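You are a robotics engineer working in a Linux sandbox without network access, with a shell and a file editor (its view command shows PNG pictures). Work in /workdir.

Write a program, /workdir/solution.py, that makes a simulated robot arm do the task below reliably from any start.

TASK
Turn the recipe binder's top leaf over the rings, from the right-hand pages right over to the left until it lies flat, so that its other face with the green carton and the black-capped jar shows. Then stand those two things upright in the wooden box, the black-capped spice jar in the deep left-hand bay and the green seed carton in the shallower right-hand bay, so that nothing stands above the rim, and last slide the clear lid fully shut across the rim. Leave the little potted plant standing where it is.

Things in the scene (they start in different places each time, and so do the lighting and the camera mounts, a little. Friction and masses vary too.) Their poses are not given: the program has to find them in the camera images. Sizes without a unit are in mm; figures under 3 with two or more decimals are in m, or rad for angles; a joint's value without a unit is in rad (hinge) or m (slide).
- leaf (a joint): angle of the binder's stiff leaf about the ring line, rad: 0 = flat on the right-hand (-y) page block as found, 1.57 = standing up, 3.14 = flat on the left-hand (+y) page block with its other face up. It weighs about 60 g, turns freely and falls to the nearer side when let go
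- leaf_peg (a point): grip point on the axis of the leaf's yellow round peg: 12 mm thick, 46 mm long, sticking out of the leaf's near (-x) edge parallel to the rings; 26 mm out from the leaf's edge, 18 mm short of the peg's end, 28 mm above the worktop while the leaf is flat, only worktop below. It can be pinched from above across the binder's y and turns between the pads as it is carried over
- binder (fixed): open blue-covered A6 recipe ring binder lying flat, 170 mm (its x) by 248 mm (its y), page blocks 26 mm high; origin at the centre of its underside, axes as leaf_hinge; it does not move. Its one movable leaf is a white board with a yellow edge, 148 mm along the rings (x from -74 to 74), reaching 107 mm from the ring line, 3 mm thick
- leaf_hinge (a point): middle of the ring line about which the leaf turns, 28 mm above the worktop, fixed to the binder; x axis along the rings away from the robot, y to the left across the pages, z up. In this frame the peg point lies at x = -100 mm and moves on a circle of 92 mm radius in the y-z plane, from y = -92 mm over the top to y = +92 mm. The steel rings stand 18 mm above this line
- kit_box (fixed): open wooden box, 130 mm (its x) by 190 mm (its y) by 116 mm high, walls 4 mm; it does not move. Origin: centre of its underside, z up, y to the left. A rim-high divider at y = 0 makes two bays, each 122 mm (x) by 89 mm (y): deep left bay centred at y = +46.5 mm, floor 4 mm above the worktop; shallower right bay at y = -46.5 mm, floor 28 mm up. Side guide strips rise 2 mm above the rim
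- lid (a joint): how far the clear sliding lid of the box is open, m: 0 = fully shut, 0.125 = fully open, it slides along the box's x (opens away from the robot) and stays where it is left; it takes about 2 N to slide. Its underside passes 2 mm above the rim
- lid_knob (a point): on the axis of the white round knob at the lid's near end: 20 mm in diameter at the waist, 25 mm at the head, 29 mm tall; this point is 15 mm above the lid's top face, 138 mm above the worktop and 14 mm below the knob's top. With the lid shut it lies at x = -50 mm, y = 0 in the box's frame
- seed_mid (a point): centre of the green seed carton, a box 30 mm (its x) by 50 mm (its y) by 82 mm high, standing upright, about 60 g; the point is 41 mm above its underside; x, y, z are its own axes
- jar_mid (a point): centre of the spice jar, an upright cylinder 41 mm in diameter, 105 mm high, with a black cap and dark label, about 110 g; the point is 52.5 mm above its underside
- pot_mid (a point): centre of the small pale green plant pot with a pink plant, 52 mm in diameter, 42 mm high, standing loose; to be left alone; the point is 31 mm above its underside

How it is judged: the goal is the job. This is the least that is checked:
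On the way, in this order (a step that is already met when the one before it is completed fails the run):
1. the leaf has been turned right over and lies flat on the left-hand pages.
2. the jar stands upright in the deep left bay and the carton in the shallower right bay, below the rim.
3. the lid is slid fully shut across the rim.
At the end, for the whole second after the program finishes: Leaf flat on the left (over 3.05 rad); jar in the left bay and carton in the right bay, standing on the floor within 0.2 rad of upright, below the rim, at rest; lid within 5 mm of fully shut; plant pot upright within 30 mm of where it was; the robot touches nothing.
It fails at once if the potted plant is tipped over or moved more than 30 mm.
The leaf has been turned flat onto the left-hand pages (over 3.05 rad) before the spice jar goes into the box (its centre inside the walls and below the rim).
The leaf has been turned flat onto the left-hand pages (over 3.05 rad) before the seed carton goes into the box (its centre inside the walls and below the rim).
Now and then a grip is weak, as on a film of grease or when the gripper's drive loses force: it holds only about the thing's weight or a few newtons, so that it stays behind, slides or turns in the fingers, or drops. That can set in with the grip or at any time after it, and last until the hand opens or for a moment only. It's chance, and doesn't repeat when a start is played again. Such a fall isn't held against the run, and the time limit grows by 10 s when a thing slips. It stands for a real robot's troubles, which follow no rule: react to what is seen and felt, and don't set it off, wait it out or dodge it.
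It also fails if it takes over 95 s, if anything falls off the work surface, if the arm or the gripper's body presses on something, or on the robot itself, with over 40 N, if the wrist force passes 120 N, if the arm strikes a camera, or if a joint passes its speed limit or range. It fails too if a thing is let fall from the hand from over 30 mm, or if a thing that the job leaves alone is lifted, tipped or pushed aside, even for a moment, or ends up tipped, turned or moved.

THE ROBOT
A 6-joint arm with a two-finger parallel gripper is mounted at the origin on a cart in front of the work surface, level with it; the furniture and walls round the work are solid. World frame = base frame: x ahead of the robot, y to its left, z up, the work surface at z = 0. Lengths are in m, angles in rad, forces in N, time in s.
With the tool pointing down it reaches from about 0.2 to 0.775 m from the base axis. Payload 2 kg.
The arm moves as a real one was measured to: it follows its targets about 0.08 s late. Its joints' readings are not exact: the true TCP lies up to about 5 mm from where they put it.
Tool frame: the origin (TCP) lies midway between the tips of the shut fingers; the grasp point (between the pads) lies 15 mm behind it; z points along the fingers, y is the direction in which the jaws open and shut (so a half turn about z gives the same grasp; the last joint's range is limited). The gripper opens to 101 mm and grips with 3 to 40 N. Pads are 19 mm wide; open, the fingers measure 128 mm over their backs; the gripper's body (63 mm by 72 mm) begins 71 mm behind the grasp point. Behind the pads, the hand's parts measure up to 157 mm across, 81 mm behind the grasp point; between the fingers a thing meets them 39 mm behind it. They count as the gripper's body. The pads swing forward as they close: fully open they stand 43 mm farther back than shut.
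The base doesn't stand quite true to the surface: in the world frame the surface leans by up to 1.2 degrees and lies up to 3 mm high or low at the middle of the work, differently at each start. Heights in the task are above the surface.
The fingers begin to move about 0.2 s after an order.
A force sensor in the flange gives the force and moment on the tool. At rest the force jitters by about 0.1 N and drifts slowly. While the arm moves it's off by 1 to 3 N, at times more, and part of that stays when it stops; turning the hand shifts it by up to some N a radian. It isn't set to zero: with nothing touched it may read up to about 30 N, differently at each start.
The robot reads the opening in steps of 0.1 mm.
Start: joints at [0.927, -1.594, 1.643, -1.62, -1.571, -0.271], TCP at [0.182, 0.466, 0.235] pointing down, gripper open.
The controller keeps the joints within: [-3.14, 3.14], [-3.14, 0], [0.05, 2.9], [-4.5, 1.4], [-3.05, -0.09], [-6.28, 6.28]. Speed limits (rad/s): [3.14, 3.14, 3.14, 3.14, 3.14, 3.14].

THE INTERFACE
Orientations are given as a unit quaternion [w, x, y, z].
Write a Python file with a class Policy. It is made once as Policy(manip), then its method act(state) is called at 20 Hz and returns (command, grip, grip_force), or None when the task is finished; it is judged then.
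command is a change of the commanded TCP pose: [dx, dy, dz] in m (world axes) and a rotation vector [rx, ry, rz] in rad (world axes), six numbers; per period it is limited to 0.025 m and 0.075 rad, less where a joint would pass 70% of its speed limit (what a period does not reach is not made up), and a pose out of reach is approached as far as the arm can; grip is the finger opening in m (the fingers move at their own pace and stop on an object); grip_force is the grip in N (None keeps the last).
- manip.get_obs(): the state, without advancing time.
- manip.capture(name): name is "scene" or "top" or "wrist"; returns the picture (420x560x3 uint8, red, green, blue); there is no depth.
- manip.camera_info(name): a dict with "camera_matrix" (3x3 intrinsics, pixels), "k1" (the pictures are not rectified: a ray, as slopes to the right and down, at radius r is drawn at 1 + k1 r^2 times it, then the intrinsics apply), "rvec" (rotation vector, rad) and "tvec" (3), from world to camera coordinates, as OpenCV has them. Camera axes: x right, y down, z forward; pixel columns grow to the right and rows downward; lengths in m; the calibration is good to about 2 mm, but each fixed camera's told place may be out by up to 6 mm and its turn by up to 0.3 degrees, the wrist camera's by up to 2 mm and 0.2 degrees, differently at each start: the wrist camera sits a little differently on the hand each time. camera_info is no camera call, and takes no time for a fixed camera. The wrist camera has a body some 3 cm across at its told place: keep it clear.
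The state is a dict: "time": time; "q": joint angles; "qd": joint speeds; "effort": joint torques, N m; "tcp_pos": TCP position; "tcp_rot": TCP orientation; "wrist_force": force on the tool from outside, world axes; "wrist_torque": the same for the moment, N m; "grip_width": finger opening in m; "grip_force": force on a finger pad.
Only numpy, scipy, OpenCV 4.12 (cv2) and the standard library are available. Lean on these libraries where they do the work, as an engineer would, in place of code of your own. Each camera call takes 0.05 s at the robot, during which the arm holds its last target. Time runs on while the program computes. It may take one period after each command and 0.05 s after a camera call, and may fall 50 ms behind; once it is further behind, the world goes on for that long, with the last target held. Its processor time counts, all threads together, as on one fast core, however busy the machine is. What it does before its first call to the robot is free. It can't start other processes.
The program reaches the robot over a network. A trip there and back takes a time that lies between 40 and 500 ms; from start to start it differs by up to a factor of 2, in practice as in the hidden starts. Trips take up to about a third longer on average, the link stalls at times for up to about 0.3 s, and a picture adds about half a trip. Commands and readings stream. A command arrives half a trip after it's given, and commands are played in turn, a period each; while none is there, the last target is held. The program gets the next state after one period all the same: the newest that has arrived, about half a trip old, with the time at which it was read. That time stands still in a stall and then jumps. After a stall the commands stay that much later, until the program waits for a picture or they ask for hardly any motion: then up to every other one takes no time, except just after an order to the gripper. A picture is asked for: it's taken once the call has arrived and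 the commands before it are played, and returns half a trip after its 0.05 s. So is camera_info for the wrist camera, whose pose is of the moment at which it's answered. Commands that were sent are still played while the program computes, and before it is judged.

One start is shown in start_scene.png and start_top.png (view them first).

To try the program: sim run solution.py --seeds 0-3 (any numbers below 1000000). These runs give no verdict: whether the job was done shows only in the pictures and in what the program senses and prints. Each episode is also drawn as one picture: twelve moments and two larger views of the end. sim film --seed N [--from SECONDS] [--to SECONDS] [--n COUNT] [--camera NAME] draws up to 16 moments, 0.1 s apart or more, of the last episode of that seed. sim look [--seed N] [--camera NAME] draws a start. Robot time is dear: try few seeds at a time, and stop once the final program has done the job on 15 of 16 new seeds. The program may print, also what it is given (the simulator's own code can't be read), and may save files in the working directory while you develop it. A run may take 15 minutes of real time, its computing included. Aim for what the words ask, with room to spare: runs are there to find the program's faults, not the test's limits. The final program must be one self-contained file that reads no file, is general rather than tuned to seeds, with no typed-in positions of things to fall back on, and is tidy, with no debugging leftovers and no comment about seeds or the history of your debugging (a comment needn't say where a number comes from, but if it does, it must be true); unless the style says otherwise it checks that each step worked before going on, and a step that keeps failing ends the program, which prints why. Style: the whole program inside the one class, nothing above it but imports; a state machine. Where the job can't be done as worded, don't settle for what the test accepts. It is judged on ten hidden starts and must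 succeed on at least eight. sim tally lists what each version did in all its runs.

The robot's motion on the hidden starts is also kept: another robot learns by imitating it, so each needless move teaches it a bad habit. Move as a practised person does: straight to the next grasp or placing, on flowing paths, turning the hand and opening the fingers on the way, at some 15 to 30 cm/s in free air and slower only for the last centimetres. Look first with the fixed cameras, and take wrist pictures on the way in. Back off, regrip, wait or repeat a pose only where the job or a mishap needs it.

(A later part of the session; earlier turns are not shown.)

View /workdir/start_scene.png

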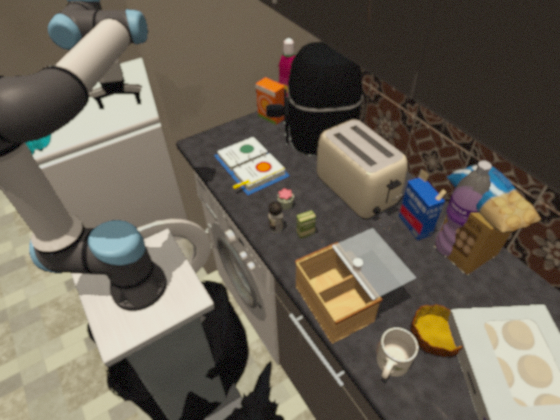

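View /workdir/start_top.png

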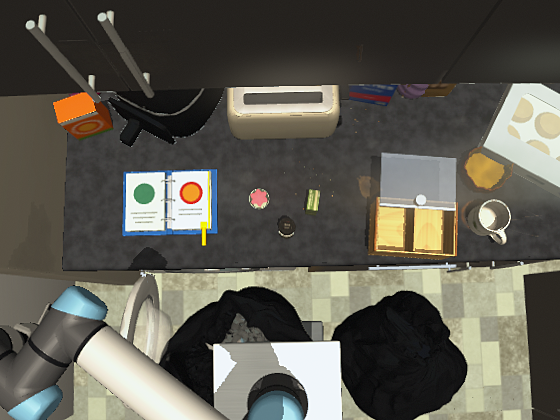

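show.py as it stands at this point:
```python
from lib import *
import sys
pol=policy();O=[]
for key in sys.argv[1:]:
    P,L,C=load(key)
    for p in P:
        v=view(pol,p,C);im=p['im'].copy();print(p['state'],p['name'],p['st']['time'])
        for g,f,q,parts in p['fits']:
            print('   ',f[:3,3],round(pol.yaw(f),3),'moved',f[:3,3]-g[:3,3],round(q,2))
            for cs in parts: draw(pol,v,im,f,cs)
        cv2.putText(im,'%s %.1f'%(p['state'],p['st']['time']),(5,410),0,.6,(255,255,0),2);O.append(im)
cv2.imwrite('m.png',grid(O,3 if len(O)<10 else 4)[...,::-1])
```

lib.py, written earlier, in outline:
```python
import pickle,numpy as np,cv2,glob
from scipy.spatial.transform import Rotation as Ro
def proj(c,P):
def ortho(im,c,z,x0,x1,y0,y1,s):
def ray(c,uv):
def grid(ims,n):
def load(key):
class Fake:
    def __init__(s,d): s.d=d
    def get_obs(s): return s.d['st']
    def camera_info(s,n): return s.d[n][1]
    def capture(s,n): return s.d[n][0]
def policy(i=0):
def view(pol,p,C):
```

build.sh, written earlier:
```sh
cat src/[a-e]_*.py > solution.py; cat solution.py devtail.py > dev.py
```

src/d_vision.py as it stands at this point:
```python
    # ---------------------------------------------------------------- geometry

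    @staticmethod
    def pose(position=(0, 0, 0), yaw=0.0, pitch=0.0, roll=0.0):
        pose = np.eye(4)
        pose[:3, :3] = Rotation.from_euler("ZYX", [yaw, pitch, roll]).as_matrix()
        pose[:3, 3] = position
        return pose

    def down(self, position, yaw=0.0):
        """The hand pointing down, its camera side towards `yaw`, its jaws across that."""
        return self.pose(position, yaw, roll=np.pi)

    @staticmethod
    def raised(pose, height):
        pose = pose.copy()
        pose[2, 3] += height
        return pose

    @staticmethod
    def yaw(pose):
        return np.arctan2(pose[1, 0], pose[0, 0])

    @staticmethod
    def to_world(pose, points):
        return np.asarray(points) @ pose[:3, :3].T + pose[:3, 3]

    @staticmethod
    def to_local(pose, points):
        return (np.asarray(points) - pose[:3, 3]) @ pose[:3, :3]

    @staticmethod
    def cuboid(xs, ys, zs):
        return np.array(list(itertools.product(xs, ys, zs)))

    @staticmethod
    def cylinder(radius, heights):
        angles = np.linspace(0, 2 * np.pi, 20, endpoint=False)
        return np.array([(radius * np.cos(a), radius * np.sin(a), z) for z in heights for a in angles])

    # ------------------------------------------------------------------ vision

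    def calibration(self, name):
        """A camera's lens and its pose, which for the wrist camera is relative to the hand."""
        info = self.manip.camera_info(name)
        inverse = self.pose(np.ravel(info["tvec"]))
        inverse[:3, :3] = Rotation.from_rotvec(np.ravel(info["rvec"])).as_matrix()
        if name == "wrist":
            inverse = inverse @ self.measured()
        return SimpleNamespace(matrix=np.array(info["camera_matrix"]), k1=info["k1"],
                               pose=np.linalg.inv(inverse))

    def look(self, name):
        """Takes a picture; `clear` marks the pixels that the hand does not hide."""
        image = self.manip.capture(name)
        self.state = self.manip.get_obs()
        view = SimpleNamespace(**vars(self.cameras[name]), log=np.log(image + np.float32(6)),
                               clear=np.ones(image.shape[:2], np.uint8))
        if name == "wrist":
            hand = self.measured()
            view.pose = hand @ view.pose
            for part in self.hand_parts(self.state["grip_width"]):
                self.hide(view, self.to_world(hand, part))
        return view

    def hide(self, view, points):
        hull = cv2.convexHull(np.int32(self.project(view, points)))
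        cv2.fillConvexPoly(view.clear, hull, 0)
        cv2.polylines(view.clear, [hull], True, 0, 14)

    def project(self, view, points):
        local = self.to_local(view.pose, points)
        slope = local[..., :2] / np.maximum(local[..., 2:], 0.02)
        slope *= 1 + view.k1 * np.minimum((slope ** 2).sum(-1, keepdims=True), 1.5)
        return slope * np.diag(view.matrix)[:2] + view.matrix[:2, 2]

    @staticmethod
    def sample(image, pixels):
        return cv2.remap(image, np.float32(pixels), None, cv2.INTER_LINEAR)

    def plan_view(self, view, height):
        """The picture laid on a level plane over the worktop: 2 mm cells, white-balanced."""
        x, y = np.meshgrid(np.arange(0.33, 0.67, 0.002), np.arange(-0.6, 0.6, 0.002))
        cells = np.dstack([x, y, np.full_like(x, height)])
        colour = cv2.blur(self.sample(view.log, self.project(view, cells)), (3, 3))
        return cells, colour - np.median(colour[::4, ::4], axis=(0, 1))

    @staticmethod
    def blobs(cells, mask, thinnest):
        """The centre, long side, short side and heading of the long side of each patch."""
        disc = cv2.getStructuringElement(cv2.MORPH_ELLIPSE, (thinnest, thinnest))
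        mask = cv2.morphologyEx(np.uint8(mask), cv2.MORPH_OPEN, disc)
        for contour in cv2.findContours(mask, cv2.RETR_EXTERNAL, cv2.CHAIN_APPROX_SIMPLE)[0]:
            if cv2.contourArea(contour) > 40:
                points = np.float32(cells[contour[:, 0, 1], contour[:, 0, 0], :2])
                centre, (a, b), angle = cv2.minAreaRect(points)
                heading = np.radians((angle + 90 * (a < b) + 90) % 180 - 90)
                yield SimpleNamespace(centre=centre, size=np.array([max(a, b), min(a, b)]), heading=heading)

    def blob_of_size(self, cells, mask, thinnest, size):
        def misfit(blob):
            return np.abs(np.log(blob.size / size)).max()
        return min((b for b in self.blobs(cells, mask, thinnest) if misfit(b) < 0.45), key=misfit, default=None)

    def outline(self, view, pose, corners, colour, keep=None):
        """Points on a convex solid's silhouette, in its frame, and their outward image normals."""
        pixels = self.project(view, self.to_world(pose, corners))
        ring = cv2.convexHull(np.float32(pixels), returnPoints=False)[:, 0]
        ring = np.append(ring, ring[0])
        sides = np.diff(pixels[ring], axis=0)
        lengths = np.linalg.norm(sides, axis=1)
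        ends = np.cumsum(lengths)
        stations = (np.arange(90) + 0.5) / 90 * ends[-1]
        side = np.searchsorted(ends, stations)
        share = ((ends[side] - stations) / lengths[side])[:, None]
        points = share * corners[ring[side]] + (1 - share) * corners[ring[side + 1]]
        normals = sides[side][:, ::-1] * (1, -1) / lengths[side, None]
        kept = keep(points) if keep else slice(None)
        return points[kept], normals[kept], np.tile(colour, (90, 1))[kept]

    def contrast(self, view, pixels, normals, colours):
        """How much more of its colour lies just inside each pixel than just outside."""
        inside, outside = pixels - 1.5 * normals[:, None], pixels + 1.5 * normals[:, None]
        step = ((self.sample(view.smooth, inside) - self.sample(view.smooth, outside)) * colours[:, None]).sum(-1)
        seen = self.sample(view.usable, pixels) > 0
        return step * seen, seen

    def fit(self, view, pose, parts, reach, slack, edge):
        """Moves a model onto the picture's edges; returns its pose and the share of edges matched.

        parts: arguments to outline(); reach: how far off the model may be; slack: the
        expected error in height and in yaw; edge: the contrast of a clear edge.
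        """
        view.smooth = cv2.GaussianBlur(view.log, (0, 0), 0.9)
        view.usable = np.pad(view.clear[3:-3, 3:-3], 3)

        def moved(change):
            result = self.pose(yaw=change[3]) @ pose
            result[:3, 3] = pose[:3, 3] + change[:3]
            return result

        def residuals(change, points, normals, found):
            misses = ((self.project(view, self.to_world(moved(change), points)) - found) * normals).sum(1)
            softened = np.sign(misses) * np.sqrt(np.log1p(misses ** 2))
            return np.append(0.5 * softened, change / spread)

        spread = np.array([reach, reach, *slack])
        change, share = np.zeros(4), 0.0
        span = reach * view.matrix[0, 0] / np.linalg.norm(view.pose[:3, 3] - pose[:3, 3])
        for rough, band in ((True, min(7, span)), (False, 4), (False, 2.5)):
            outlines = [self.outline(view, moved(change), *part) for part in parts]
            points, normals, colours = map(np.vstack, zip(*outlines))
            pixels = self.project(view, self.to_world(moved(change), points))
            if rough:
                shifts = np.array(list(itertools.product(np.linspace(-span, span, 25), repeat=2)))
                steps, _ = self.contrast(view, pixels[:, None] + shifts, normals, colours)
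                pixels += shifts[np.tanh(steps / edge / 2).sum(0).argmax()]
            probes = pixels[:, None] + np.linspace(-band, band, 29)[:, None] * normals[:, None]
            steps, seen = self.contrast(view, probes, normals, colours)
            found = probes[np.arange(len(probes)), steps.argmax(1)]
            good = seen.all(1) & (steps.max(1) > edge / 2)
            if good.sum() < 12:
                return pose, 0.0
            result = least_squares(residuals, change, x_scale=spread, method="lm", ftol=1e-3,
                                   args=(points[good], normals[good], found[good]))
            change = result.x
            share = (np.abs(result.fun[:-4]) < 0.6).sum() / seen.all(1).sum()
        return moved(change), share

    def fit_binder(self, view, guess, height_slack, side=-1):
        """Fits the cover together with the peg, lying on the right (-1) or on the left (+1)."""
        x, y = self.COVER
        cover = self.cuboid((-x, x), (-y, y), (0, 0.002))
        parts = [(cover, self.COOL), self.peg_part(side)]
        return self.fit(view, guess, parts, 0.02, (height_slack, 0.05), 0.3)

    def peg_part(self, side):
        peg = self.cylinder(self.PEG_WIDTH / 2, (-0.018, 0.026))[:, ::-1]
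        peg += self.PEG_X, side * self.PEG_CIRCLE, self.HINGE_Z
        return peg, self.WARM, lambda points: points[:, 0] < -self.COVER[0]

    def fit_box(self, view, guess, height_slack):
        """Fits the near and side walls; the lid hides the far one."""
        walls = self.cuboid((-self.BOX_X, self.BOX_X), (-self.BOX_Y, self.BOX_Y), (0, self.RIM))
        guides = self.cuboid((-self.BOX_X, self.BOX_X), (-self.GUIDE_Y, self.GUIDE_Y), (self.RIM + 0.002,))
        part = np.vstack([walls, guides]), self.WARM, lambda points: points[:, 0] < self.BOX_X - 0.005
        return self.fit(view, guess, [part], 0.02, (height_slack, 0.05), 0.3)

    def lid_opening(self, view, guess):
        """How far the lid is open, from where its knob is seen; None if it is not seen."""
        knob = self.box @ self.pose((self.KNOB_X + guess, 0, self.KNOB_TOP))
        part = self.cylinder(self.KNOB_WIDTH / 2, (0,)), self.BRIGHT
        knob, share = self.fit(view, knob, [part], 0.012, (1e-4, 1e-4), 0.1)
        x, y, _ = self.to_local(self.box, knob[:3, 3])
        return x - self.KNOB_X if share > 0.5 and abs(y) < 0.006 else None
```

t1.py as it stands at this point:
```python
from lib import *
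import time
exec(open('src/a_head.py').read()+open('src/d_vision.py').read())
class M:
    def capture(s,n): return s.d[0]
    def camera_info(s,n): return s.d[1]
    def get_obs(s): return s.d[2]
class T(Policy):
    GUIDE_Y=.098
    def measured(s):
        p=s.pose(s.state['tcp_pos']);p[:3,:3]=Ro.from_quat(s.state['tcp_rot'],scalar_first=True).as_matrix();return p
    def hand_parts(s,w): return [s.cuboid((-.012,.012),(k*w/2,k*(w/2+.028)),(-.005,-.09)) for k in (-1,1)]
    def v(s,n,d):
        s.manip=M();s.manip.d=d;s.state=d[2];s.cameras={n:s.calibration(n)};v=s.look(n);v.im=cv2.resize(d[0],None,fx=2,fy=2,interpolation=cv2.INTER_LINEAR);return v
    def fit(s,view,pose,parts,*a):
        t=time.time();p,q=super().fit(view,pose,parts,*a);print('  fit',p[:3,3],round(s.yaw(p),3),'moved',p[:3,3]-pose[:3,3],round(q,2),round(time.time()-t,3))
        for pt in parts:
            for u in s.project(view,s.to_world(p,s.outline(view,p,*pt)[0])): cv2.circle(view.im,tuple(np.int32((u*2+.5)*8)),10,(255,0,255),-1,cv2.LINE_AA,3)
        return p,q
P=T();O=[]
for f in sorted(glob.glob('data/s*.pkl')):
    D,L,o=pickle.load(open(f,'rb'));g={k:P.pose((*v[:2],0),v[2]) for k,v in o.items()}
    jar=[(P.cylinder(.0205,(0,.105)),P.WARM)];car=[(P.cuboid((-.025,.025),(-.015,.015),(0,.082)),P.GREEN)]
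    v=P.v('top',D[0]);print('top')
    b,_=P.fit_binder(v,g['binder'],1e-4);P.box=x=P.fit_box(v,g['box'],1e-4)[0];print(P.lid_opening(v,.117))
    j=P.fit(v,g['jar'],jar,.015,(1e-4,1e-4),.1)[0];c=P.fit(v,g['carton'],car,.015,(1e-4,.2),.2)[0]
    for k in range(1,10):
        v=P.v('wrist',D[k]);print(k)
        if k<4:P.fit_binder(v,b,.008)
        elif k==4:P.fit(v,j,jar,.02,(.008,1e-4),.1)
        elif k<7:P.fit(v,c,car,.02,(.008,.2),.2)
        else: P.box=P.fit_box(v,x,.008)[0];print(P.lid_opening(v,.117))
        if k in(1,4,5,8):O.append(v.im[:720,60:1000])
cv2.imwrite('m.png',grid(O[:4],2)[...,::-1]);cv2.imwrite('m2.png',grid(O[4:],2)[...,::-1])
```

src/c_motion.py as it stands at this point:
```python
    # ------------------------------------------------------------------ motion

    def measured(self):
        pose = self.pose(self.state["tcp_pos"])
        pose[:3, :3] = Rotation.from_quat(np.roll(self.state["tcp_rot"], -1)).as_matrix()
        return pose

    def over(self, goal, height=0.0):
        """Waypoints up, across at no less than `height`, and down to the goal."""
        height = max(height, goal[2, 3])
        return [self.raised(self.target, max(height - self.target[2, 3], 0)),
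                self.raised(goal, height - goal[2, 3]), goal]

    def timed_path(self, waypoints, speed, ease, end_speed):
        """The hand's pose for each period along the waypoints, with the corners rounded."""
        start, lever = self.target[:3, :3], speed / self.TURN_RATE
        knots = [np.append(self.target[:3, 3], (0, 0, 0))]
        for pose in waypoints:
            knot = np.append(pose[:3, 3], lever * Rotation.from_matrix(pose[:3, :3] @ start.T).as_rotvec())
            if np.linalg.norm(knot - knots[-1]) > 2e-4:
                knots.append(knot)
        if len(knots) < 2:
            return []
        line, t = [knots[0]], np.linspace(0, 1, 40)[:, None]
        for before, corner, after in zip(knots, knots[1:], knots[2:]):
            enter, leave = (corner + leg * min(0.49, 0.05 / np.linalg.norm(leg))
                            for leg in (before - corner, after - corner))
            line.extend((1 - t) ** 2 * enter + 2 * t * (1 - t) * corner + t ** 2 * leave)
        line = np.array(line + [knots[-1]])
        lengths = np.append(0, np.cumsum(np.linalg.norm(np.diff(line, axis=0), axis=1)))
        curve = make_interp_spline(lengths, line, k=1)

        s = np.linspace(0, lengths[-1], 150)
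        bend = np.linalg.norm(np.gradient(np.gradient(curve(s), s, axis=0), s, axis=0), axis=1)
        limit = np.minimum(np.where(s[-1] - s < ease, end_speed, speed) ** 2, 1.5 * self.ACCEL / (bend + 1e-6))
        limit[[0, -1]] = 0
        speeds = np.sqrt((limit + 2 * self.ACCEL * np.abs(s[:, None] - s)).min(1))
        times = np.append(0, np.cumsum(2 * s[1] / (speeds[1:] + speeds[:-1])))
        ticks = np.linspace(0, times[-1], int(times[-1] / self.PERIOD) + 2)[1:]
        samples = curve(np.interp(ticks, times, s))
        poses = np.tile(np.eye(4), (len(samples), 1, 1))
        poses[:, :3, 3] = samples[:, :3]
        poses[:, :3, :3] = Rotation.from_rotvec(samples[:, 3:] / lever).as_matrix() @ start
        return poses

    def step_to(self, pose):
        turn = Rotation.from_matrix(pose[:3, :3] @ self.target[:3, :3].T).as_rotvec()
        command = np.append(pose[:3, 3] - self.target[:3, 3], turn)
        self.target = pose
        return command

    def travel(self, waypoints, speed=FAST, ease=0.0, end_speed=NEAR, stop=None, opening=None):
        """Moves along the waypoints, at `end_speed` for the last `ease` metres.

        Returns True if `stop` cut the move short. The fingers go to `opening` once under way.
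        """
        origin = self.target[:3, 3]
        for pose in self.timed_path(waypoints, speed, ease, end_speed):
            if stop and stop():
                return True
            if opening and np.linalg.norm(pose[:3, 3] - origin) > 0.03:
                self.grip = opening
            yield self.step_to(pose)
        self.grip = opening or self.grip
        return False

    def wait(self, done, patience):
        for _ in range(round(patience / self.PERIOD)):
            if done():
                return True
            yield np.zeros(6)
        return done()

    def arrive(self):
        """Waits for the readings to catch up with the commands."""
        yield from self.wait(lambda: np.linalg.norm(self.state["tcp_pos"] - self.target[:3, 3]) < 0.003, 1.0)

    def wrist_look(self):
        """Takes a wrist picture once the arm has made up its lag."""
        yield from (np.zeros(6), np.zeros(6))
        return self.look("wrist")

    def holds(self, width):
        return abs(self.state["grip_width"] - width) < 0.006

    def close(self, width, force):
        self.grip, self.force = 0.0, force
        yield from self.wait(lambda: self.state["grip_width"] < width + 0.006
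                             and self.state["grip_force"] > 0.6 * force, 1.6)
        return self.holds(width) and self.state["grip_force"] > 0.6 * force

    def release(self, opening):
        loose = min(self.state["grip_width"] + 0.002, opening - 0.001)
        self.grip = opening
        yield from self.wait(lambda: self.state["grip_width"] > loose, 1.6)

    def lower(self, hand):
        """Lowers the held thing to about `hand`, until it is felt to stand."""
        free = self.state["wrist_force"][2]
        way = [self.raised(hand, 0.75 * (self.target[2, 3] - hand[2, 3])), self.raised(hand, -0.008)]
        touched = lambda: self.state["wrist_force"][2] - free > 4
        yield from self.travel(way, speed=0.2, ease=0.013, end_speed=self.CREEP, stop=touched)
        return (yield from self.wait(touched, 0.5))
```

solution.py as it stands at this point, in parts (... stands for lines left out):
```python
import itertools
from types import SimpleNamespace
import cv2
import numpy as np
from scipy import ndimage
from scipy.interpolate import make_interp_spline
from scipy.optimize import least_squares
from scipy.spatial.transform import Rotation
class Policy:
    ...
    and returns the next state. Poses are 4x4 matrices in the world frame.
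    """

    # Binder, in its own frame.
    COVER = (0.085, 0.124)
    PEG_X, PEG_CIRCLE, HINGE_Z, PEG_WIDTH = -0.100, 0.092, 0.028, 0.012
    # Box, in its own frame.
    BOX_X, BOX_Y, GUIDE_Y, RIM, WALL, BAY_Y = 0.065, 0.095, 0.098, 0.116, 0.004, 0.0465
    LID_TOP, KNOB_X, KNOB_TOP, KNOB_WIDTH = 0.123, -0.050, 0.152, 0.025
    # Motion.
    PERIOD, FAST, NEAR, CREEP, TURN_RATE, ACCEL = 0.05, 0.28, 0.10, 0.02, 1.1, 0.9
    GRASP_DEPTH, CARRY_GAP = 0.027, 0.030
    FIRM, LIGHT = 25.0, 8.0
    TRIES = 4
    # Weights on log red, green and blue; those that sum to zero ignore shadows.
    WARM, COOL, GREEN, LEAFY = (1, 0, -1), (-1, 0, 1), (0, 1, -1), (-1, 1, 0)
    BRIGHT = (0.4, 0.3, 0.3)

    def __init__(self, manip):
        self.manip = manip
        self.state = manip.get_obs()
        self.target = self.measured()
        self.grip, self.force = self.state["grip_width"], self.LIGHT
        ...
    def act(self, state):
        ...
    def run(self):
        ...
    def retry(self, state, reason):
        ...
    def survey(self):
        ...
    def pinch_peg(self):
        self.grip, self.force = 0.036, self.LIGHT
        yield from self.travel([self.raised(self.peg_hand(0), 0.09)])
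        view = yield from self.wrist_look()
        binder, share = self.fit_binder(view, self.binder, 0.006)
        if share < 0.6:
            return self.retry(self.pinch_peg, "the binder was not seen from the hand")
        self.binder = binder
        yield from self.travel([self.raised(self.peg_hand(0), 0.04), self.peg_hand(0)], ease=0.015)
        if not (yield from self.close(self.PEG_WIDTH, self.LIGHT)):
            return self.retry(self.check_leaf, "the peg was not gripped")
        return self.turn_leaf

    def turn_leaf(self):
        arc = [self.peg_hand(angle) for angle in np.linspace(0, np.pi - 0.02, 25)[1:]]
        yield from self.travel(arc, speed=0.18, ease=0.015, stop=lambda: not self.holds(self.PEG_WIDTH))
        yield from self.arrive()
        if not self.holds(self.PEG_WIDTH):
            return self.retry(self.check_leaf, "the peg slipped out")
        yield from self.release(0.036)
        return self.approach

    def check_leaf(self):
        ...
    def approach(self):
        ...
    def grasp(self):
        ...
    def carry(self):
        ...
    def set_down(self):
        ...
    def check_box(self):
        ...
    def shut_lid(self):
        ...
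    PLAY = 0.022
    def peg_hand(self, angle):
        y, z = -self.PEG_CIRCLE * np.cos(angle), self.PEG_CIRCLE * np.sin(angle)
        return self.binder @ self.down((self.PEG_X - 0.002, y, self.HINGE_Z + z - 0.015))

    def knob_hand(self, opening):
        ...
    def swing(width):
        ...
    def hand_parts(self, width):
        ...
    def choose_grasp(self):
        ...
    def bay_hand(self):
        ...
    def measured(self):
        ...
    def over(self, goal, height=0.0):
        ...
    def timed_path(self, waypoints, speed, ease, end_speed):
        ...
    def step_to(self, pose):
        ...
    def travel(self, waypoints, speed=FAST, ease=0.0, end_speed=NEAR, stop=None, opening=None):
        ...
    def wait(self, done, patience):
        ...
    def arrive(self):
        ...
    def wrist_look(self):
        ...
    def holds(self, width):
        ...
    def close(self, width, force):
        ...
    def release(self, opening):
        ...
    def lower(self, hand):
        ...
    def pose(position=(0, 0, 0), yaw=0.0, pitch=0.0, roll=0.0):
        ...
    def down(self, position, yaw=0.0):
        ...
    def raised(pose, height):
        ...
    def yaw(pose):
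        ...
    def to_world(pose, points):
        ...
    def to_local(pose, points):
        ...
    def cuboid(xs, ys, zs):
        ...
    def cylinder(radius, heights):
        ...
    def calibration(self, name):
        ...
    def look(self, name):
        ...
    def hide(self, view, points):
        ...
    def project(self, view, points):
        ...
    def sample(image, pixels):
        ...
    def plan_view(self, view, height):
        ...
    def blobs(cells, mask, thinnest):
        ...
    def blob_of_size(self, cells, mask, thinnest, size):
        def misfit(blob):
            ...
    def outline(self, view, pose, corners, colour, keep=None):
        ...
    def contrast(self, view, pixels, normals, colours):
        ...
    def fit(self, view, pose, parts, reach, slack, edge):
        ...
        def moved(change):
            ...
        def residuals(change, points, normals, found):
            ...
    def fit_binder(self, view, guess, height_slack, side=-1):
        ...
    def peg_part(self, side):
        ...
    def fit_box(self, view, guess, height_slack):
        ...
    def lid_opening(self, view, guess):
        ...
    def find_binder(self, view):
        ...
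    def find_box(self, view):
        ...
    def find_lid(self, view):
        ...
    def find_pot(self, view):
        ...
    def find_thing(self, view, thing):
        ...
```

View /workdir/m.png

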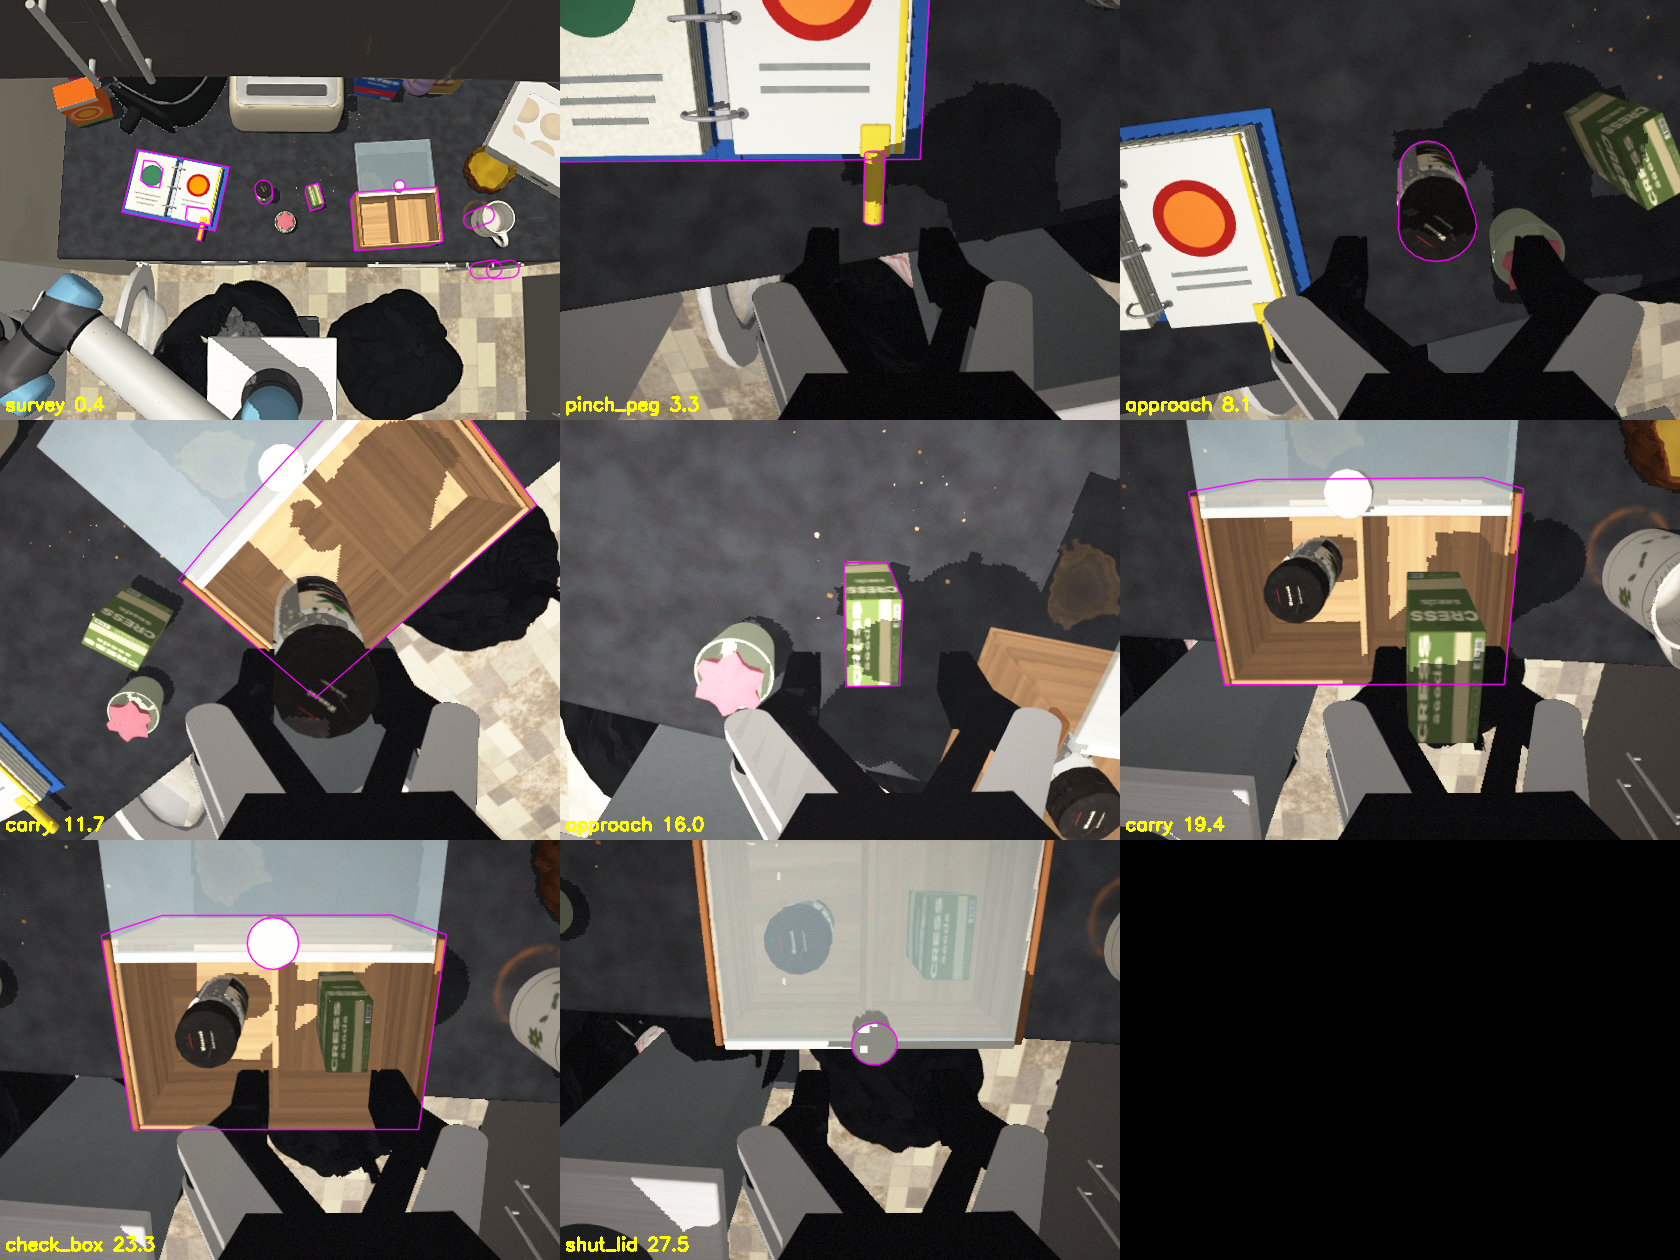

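```bash
cd /workdir; cat dev.py - > cal.py <<'E'
Dev = Policy
class Policy(Dev):
    def touch(s, T):
        s.grip = 0.0
        yield from s.travel(s.over(s.raised(T, .014), .16)); yield from s.wait(lambda: False, .4)
        f = s.state['wrist_force'][2]
        yield from s.travel([s.raised(T, -.014)], speed=.008, stop=lambda: s.state['wrist_force'][2]-f > 2)
        print('touch', s.state['tcp_pos'])
    def pinch_peg(s):
        s.grip=0.
        for p in [(-.1,-.05,.2),(-.1,-.06,.13),(-.1,0,.07)]:
            yield from s.travel([s.binder @ s.down(p)]); v = yield from s.wrist_look(); s.fit_binder(v, s.binder, .02)
        v = s.look('wrist'); s.fit_binder(v, s.binder, .02)
        yield from s.touch(s.binder @ s.down((-.11,0,0)))
        for p in [(0,.04,.25),(0,0,.17),(0,-.04,.17)]:
            yield from s.travel(s.over(s.box @ s.down(p))); v = yield from s.wrist_look(); s.fit_box(v, s.box, .02)
        v = s.look('wrist'); s.fit_box(v, s.box, .02)
        yield from s.touch(s.box @ s.down((-.01,0,.116)))
E
sim run cal.py --seeds 0-1 | tee out; python3 show.py $(grep key out | awk '{print $2}') | grep -A1 wrist | grep moved
```

```text
seed 0: ran (20.47 s, 0.19 s of it while the program computed)
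  peaks (forces smoothed over 0.04 s; joint_speed as a share of its limit): {'wrist_N': 53.38, 'joint_speed': 0.25}
  printed:
    key 56528
    touch [0.41926842 0.27385078 0.00897385]
    touch [ 0.43089021 -0.29824139  0.10435771]
    survey 0.1, pinch_peg 0.4
seed 1: ran (20.82 s, 0.18 s of it while the program computed)
  peaks (forces smoothed over 0.04 s; joint_speed as a share of its limit): {'wrist_N': 61.77, 'joint_speed': 0.24}
  printed:
    key 66242
    touch [0.40620769 0.29368636 0.00315987]
    touch [ 0.40611233 -0.3227462   0.10401044]
    survey 0.1, pinch_peg 0.4
seed 0 drawn, picture: /workdir/pics/film_21_0.png
seed 1 drawn, picture: /workdir/pics/film_21_1.png
2 run
    [0.5209 0.2524 0.0116] -0.19 moved [-0.0063 -0.0002  0.0116] 0.99
    [0.5213 0.2528 0.0124] -0.189 moved [-0.0059  0.0002  0.0124] 0.99
    [0.521  0.2536 0.0106] -0.186 moved [-0.0062  0.0009  0.0106] 0.89
    [0.5208 0.2535 0.0105] -0.186 moved [-0.0064  0.0008  0.0105] 0.89
    [ 0.4393 -0.297   0.0066] 0.07 moved [-0.0016  0.0005  0.0066] 1.0
    [ 0.4397 -0.2975  0.0055] 0.07 moved [-0.0011  0.0001  0.0055] 1.0
    [ 0.44   -0.2977  0.0058] 0.07 moved [-0.0009 -0.0001  0.0058] 1.0
    [ 0.4399 -0.2977  0.0058] 0.069 moved [-0.001  -0.0001  0.0058] 1.0
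    [0.5172 0.3075 0.0035] 0.182 moved [ 0.0028 -0.0058  0.0035] 0.99
    [0.5176 0.308  0.004 ] 0.183 moved [ 0.0032 -0.0053  0.004 ] 0.99
    [0.5175 0.3081 0.004 ] 0.182 moved [ 0.0031 -0.0051  0.004 ] 0.9
    [0.5174 0.3081 0.004 ] 0.181 moved [ 0.003  -0.0052  0.004 ] 0.9
    [ 0.419  -0.3284  0.0081] -0.024 moved [ 0.0029 -0.0055  0.0081] 0.65
    [ 0.4239 -0.3293  0.0066] -0.03 moved [ 0.0077 -0.0063  0.0066] 1.0
    [ 0.4186 -0.3253 -0.0016] -0.034 moved [ 0.0025 -0.0023 -0.0016] 0.67
    [ 0.4185 -0.3251 -0.0018] -0.034 moved [ 0.0024 -0.0022 -0.0018] 0.67
```

```bash
cd /workdir; python3 -c "
from lib import *
for k in (56528,66242):
    P,L,C=load(k)
    for st,T,g,c in L[::3]:
        if T[2,3]<.02 or (T[1,3]<-.25 and T[2,3]<.125): print(st['time'],T[2,3].round(4),st['tcp_pos'],st['wrist_force'].round(1),st['grip_width'])
"; python3 show.py 66242 >/dev/null
```

View /workdir/m.png

```text
6.9917 0.0153 [0.4195 0.2739 0.0819] [ 11.7   3.3 -16.7] -0.0
7.1667 0.014 [0.4191 0.2737 0.0372] [ 11.3   4.8 -16.8] -0.0
7.3083 0.014 [0.4189 0.2736 0.0177] [ 11.4   3.6 -18.3] -0.0
7.4667 0.014 [0.4191 0.2737 0.0139] [ 11.3   3.2 -17.4] -0.0
7.6167 0.013 [0.4192 0.2738 0.014 ] [ 11.4   3.7 -17.2] -0.0
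7.7667 0.0118 [0.4192 0.2738 0.014 ] [ 11.6   3.6 -17.3] -0.0
7.8917 0.0106 [0.4192 0.2738 0.0134] [ 11.6   3.7 -17.1] -0.0
8.0583 0.0094 [0.4192 0.2738 0.0121] [ 11.5   3.7 -17.4] -0.0
8.2083 0.0082 [0.4192 0.2738 0.0109] [ 10.9   3.7 -16.8] -0.0
8.35 0.007 [0.4192 0.2738 0.0097] [ 10.7   3.1 -16.5] -0.0
8.5083 0.0113 [0.4193 0.2739 0.0089] [2.9 1.3 2.4] 0.0
16.0667 0.1242 [ 0.4309 -0.2982  0.1269] [ 11.1   5.3 -17.3] -0.0
16.2333 0.123 [ 0.4309 -0.2982  0.1256] [ 10.9   5.6 -17.1] -0.0
16.375 0.1218 [ 0.4309 -0.2982  0.1245] [ 10.3   5.1 -17.1] -0.0
16.4917 0.1206 [ 0.4309 -0.2982  0.1235] [ 11.1   5.4 -17.3] -0.0
16.675 0.1194 [ 0.4309 -0.2982  0.1223] [ 10.9   5.7 -17. ] -0.0
16.825 0.1182 [ 0.4309 -0.2982  0.1211] [ 11.1   5.5 -17.1] -0.0
16.9333 0.117 [ 0.4309 -0.2983  0.1203] [ 11.3   5.  -17.2] -0.0
17.1167 0.1158 [ 0.4309 -0.2983  0.1188] [ 11.    5.5 -16.6] -0.0
17.2667 0.1146 [ 0.4309 -0.2982  0.1176] [ 10.9   5.3 -17.3] -0.0
17.425 0.1134 [ 0.4309 -0.2982  0.1163] [ 10.7   5.  -17.3] -0.0
17.5833 0.1122 [ 0.4309 -0.2982  0.1151] [ 10.6   5.2 -17.6] -0.0
17.7333 0.111 [ 0.4309 -0.2983  0.1139] [ 10.5   5.7 -17.6] -0.0
17.8583 0.1098 [ 0.4309 -0.2983  0.1129] [ 10.8   6.  -17.5] -0.0
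18.025 0.1086 [ 0.4309 -0.2982  0.1115] [ 11.3   5.4 -16.8] -0.0
18.1583 0.1074 [ 0.4309 -0.2983  0.1105] [ 11.    5.5 -17.2] -0.0
18.3167 0.1062 [ 0.4309 -0.2982  0.1092] [ 11.    4.9 -17.2] -0.0
18.4583 0.105 [ 0.4309 -0.2983  0.1081] [ 10.9   5.1 -16.9] -0.0
18.625 0.1038 [ 0.4309 -0.2983  0.1068] [ 10.7   5.7 -17.6] -0.0
18.775 0.1026 [ 0.4309 -0.2982  0.1056] [ 10.7   5.5 -17.2] -0.0
6.5417 0.0184 [0.4064 0.2938 0.0865] [-3.1 -9.6 -4.2] -0.0
6.6667 0.014 [0.4062 0.2937 0.0524] [ -3.4 -11.2  -3.9] -0.0
6.8333 0.014 [0.4058 0.2935 0.0215] [ -3.3 -10.1  -6.6] -0.0
6.9833 0.014 [0.406  0.2936 0.014 ] [ -2.7 -10.5  -4.4] -0.0
7.125 0.0134 [0.4061 0.2937 0.014 ] [ -2.7 -10.6  -3.7] -0.0
7.2667 0.0122 [0.4062 0.2937 0.014 ] [ -2.6 -10.7  -3.9] -0.0
7.4083 0.011 [0.4062 0.2937 0.0138] [ -2.9 -10.9  -3.7] -0.0
7.5833 0.0098 [0.4062 0.2937 0.0124] [ -3.2 -10.6  -3.9] -0.0
7.725 0.0086 [0.4062 0.2937 0.0113] [ -2.5 -10.6  -4. ] -0.0
7.875 0.0074 [0.4062 0.2937 0.0101] [ -2.6 -10.5  -4.1] -0.0
8.0333 0.0062 [0.4062 0.2937 0.0088] [ -2.8 -10.6  -3.8] -0.0
8.175 0.005 [0.4062 0.2937 0.0077] [ -2.7 -10.2  -3.6] -0.0
8.3333 0.0038 [0.4062 0.2937 0.0064] [ -2.9 -10.7  -3.9] -0.0
8.4833 0.0026 [0.4062 0.2937 0.0052] [ -2.9 -10.4  -4.2] -0.0
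8.6333 0.0014 [0.4062 0.2937 0.004 ] [ -3.3 -10.2  -3.8] -0.0
8.75 0.0031 [0.4062 0.2937 0.0032] [ -7.3 -12.2   7.9] 0.0
8.925 0.0185 [0.4063 0.2938 0.0029] [-22.5 -18.8  41.1] 0.000112
16.4333 0.1246 [ 0.4061 -0.3228  0.1271] [ -3.8 -10.2  -3.9] -0.0
16.55 0.1234 [ 0.4061 -0.3227  0.1261] [-4.2 -9.8 -4.2] -0.0
16.7333 0.1222 [ 0.4061 -0.3228  0.1247] [ -3.9 -10.   -3.8] -0.0
16.875 0.121 [ 0.4061 -0.3227  0.1235] [ -3.9 -10.1  -4.3] -0.0
17.0083 0.1198 [ 0.4061 -0.3227  0.1225] [ -3.9 -10.2  -4. ] -0.0
17.175 0.1186 [ 0.4061 -0.3227  0.1211] [-3.7 -9.6 -4.2] -0.0
17.3333 0.1174 [ 0.4061 -0.3227  0.1199] [ -4.  -10.1  -4.6] -0.0
17.4833 0.1162 [ 0.4061 -0.3228  0.1187] [-3.5 -9.9 -4.2] -0.0
17.625 0.115 [ 0.4061 -0.3227  0.1175] [-4.  -9.8 -4.1] -0.0
17.7417 0.1138 [ 0.4061 -0.3227  0.1166] [-3.7 -9.3 -4.3] -0.0
17.925 0.1126 [ 0.4061 -0.3227  0.1151] [-3.8 -9.9 -3.9] -0.0
18.0833 0.1114 [ 0.4061 -0.3228  0.1139] [ -3.7 -10.1  -4.1] -0.0
18.225 0.1102 [ 0.4061 -0.3228  0.1127] [ -4.  -10.5  -3.7] -0.0
18.3833 0.109 [ 0.4061 -0.3227  0.1115] [-3.9 -9.9 -3.7] -0.0
18.525 0.1078 [ 0.4061 -0.3228  0.1103] [-4.1 -9.9 -3.7] -0.0
18.6667 0.1066 [ 0.4061 -0.3228  0.1092] [ -3.5 -10.4  -4.2] -0.0
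18.8167 0.1054 [ 0.4061 -0.3227  0.108 ] [ -3.8 -10.3  -4.3] -0.0
18.9667 0.1042 [ 0.4061 -0.3227  0.1068] [ -3.6 -10.5  -4.1] -0.0
19.125 0.103 [ 0.4061 -0.3227  0.1055] [ -4.1 -10.7  -4.5] -0.0
19.2833 0.102 [ 0.4061 -0.3227  0.1043] [ -3.4 -10.2  -4.3] -0.0
```

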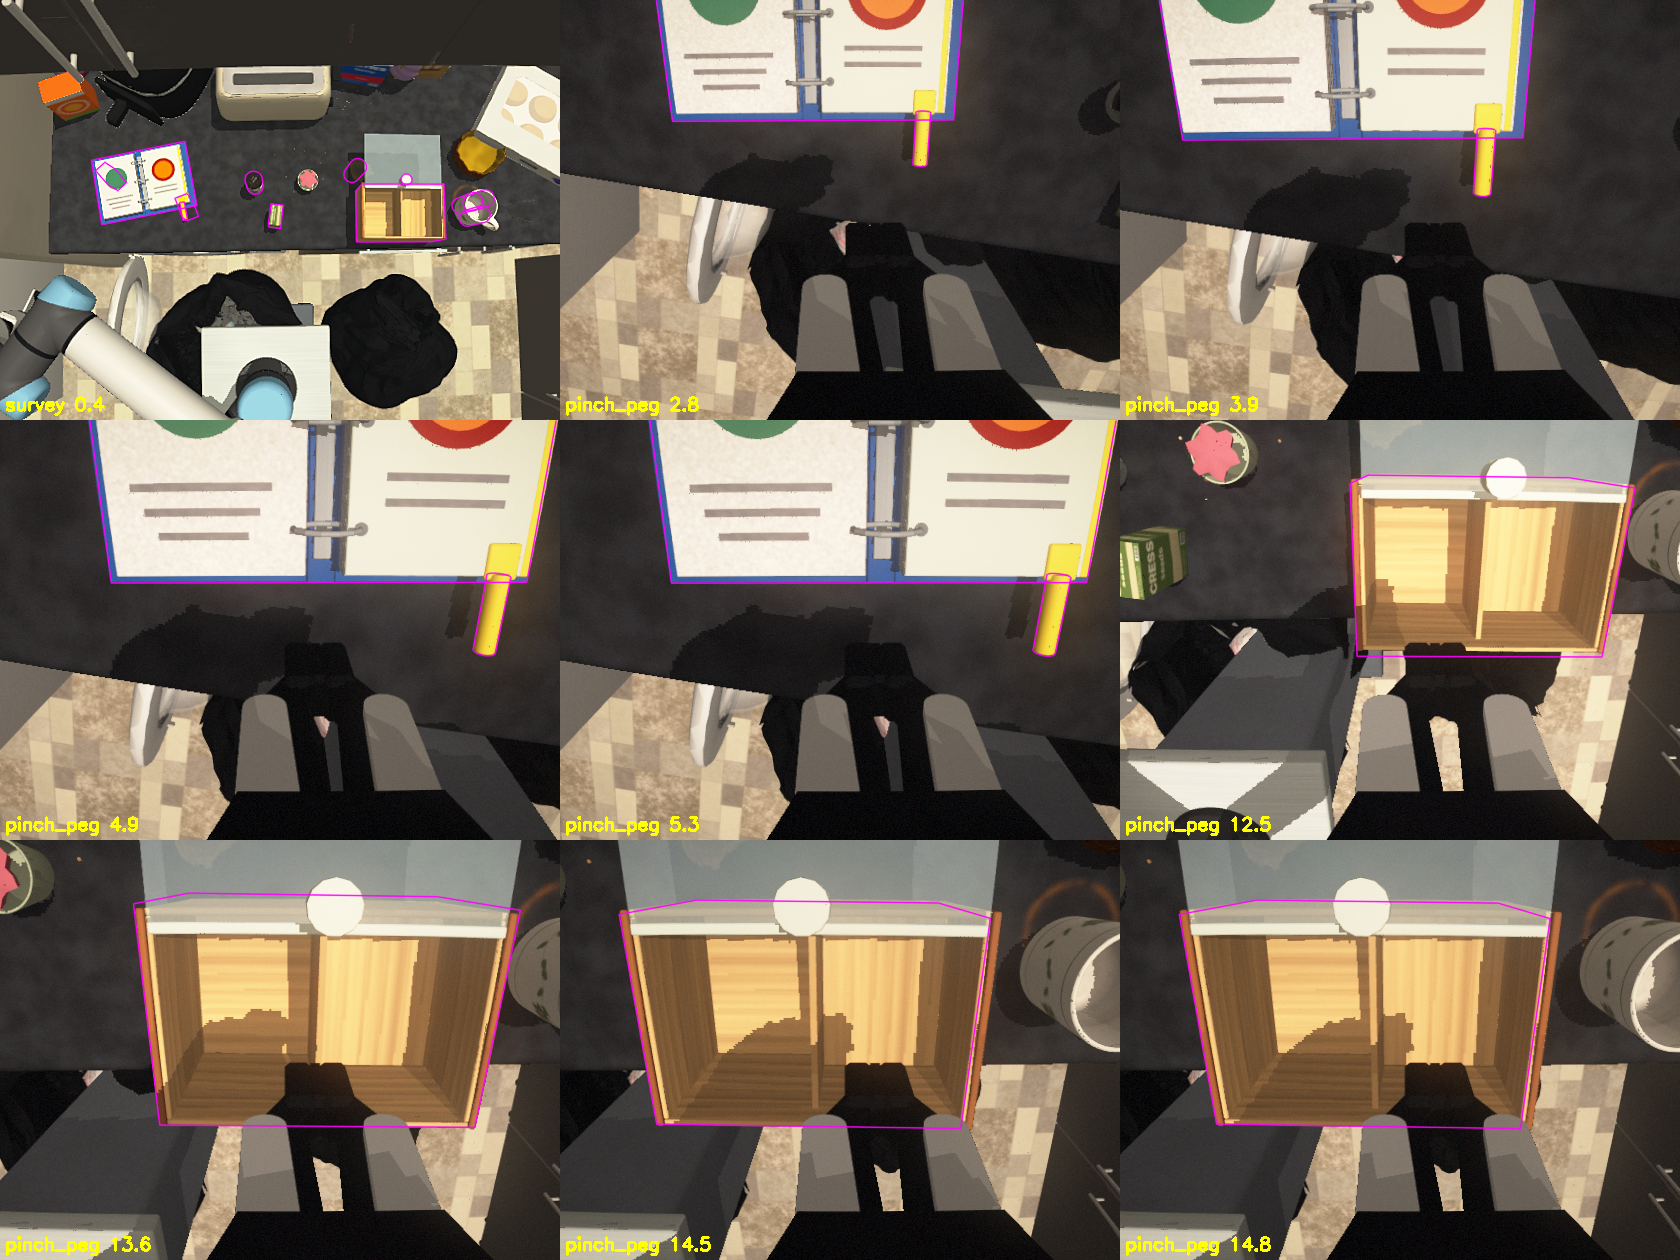

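```bash
cd /workdir; cat > ed.py <<'E'
import glob
def sub(a,b):
    hits=[f for f in glob.glob('src/*.py') if a in open(f).read()]
    assert len(hits)==1,(a,hits)
    s=open(hits[0]).read();assert s.count(a)==1,a;open(hits[0],'w').write(s.replace(a,b))
E
python3 - <<'E'
from ed import sub
sub("0.095, 0.098,","0.095, 0.099,")
sub("FIRM, LIGHT = 25.0, 8.0","FIRM, LIGHT = 15.0, 5.0")
sub("0.027, 0.030","0.027, 0.025")
sub("    BRIGHT = (0.4, 0.3, 0.3)","    BRIGHT, WOOD = (0.4, 0.3, 0.3), (1.4, 0, -1)")
sub("guides]), self.WARM,","guides]), self.WOOD,")
sub("(0, 0.002))\n        parts","(0, 0.003))\n        parts")
s=open('src/d_vision.py').read()
a=s.index("        spread = np.array([reach");b=s.index("            probes = ")
s=s[:a]+'''        def edges(change):
            outlines = [self.outline(view, moved(change), *part) for part in parts]
            points, normals, colours = map(np.vstack, zip(*outlines))
            return points, self.project(view, self.to_world(moved(change), points)), normals, colours

        def best_shift(change):
            _, pixels, normals, colours = (array[::2] for array in edges(change))
            steps, _ = self.contrast(view, pixels[:, None] + shifts, normals, colours)
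            scores = np.tanh(steps / edge / 2).sum(0)
            return scores.max(), change, shifts[scores.argmax()]

        spread = np.array([reach, reach, *slack])
        sight = pose[:3, 3] - view.pose[:3, 3]
        span = reach * view.matrix[0, 0] / np.linalg.norm(sight)
        shifts = np.array(list(itertools.product(np.linspace(-span, span, 25), repeat=2)))
        rises = np.array([0, -1.2, 1.2] if slack[0] > 0.003 else [0]) * slack[0]
        _, change, shift = max((best_shift(np.append(rise * sight / sight[2], 0)) for rise in rises),
                               key=lambda trial: trial[0])
        for band in (min(7, span), 4, 2.5):
            points, pixels, normals, colours = edges(change)
            pixels, shift = pixels + shift, 0
'''+s[b:]
open('src/d_vision.py','w').write(s)
sub("self.travel([self.raised(self.peg_hand(0), 0.09)])","self.travel([self.binder @ self.down((self.PEG_X - 0.01, -0.06, 0.125))])")
sub("""        return self.binder @ self.down((self.PEG_X - 0.002, y, self.HINGE_Z + z - 0.015))""",
"""        rolled = self.PEG_WIDTH / 2 * np.interp(angle, (0, 1, np.pi), (0, 1.1, 0))
        return self.binder @ self.down((self.PEG_X - 0.002, y, self.HINGE_Z + z + rolled - 0.018))""")
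sub("return abs(self.state[\"grip_width\"] - width) < 0.006","return self.state[\"grip_width\"] > width - 0.005")
sub("""        yield from self.travel(arc, speed=0.18, ease=0.015, stop=lambda: not self.holds(self.PEG_WIDTH))
        yield from self.arrive()
        if not""","""        lost = yield from self.travel(arc, speed=0.18, ease=0.015, stop=lambda: not self.holds(self.PEG_WIDTH))
        if lost or not""")
s=open('src/c_motion.py').read()
a=s.index("    def lower(")
s=s[:a]+'''    def lower(self, hand):
        """Lowers the held thing to about `hand`; the grip is eased so that it yields as the thing lands."""
        def touched():
            return self.state["wrist_force"][2] - free > 3.5

        free = self.state["wrist_force"][2]
        way = [self.raised(hand, 0.75 * (self.target[2, 3] - hand[2, 3])), self.raised(hand, -0.002)]
        for pose in self.timed_path(way, 0.2, 0.008, self.CREEP):
            if pose[2, 3] < hand[2, 3] + 0.02:
                self.force = self.LIGHT
            yield self.step_to(pose)
        return (yield from self.travel([self.raised(hand, -0.010)], speed=0.006, stop=touched))

'''
a=s.index("    def arrive(");b=s.index("    def wrist_look")
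s=s[:a]+s[b:]
open('src/c_motion.py','w').write(s)
sub("0.10, 0.02, 1.1","0.10, 0.03, 1.1")
E
sh build.sh; cat > t2.py <<'E'
from lib import *
pol=policy()
for k in (56528,66242):
    P,L,C=load(k)
    for p in P[1:]:
        g=p['fits'][0][0];f,q=(pol.fit_box if g[1,3]<0 else pol.fit_binder)(view(pol,p,C),g,.006);print(f[:3,3],round(pol.yaw(f),3),q)
E
python3 t2.py;  sim run dev.py --seeds 0-3 | tee out
```

```text
[0.5208 0.2523 0.0106] -0.19 0.9908256880733946
[0.5192 0.2515 0.0053] -0.192 0.8846153846153846
[0.521  0.2532 0.0102] -0.188 0.8857142857142857
[0.5208 0.2531 0.0102] -0.188 0.8857142857142857
[ 0.4378 -0.2978  0.0035] 0.071 1.0
[ 0.4384 -0.2977  0.0033] 0.069 0.9761904761904762
[ 0.4386 -0.2976  0.0037] 0.069 1.0
[ 0.4386 -0.2975  0.0036] 0.07 1.0
[0.5172 0.3074 0.0027] 0.182 0.9906542056074766
[0.5176 0.3079 0.0032] 0.183 0.9905660377358491
[0.5177 0.3079 0.0036] 0.18 0.9019607843137255
[0.5176 0.3077 0.0037] 0.18 0.9117647058823529
[ 0.4221 -0.3292  0.0047] -0.028 1.0
[ 0.4227 -0.3295  0.0042] -0.029 0.9767441860465116
[ 0.4223 -0.3291  0.0036] -0.03 1.0
[ 0.4221 -0.3291  0.0035] -0.03 1.0
seed 0: ran (31.8 s, 0.15 s of it while the program computed)
  peaks (forces smoothed over 0.04 s; joint_speed as a share of its limit): {'wrist_N': 29.06, 'joint_speed': 0.23}
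  printed:
    key 56528
    lid -0.0022034492249162624
    survey 0.1, pinch_peg 0.4, turn_leaf 4.7, approach 7.0, grasp 9.4, carry 10.7, set_down 13.0, approach 16.0, grasp 18.1, carry 19.4, set_down 21.6, check_box 24.4, shut_lid 26.1
seed 1: ran (29.5 s, 0.2 s of it while the program computed)
  peaks (forces smoothed over 0.04 s; joint_speed as a share of its limit): {'wrist_N': 15.43, 'joint_speed': 0.25}
  printed:
    key 66242
    lid -0.0008427331918833825
    survey 0.1, pinch_peg 0.4, turn_leaf 4.4, approach 6.8, grasp 9.3, carry 10.5, set_down 13.0, approach 14.9, grasp 17.0, carry 18.2, set_down 20.7, check_box 23.0, shut_lid 24.3
seed 2: ran (28.91 s, 0.19 s of it while the program computed)
  peaks (forces smoothed over 0.04 s; joint_speed as a share of its limit): {'wrist_N': 16.57, 'joint_speed': 0.24}
  printed:
    key 110624
    lid -0.0022037588181184273
    survey 0.2, pinch_peg 0.5, turn_leaf 4.5, approach 7.0, grasp 9.6, carry 10.8, set_down 13.1, approach 15.2, grasp 17.3, carry 18.5, set_down 20.7, check_box 22.5, shut_lid 23.8
seed 3: ran (34.28 s, 0.19 s of it while the program computed)
  peaks (forces smoothed over 0.04 s; joint_speed as a share of its limit): {'wrist_N': 15.67, 'joint_speed': 0.24}
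  printed:
    key 66741
    18.5 s: the carton slipped out.
    21.1 s: the carton slipped out.
    lid -0.002586354529510393
    survey 0.1, pinch_peg 0.3, turn_leaf 4.2, approach 6.5, grasp 9.0, carry 10.1, set_down 12.3, approach 13.9, grasp 16.5, carry 17.6, approach 18.5, grasp 19.2, carry 20.3, approach 21.1, grasp 21.8, carry 22.9, set_down 25.6, check_box 28.1, shut_lid 29.3
seed 0 drawn, picture: /workdir/pics/film_25_0.png
seed 1 drawn, picture: /workdir/pics/film_25_1.png
seed 2 drawn, picture: /workdir/pics/film_25_2.png
seed 3 drawn, picture: /workdir/pics/film_25_3.png
4 run
```

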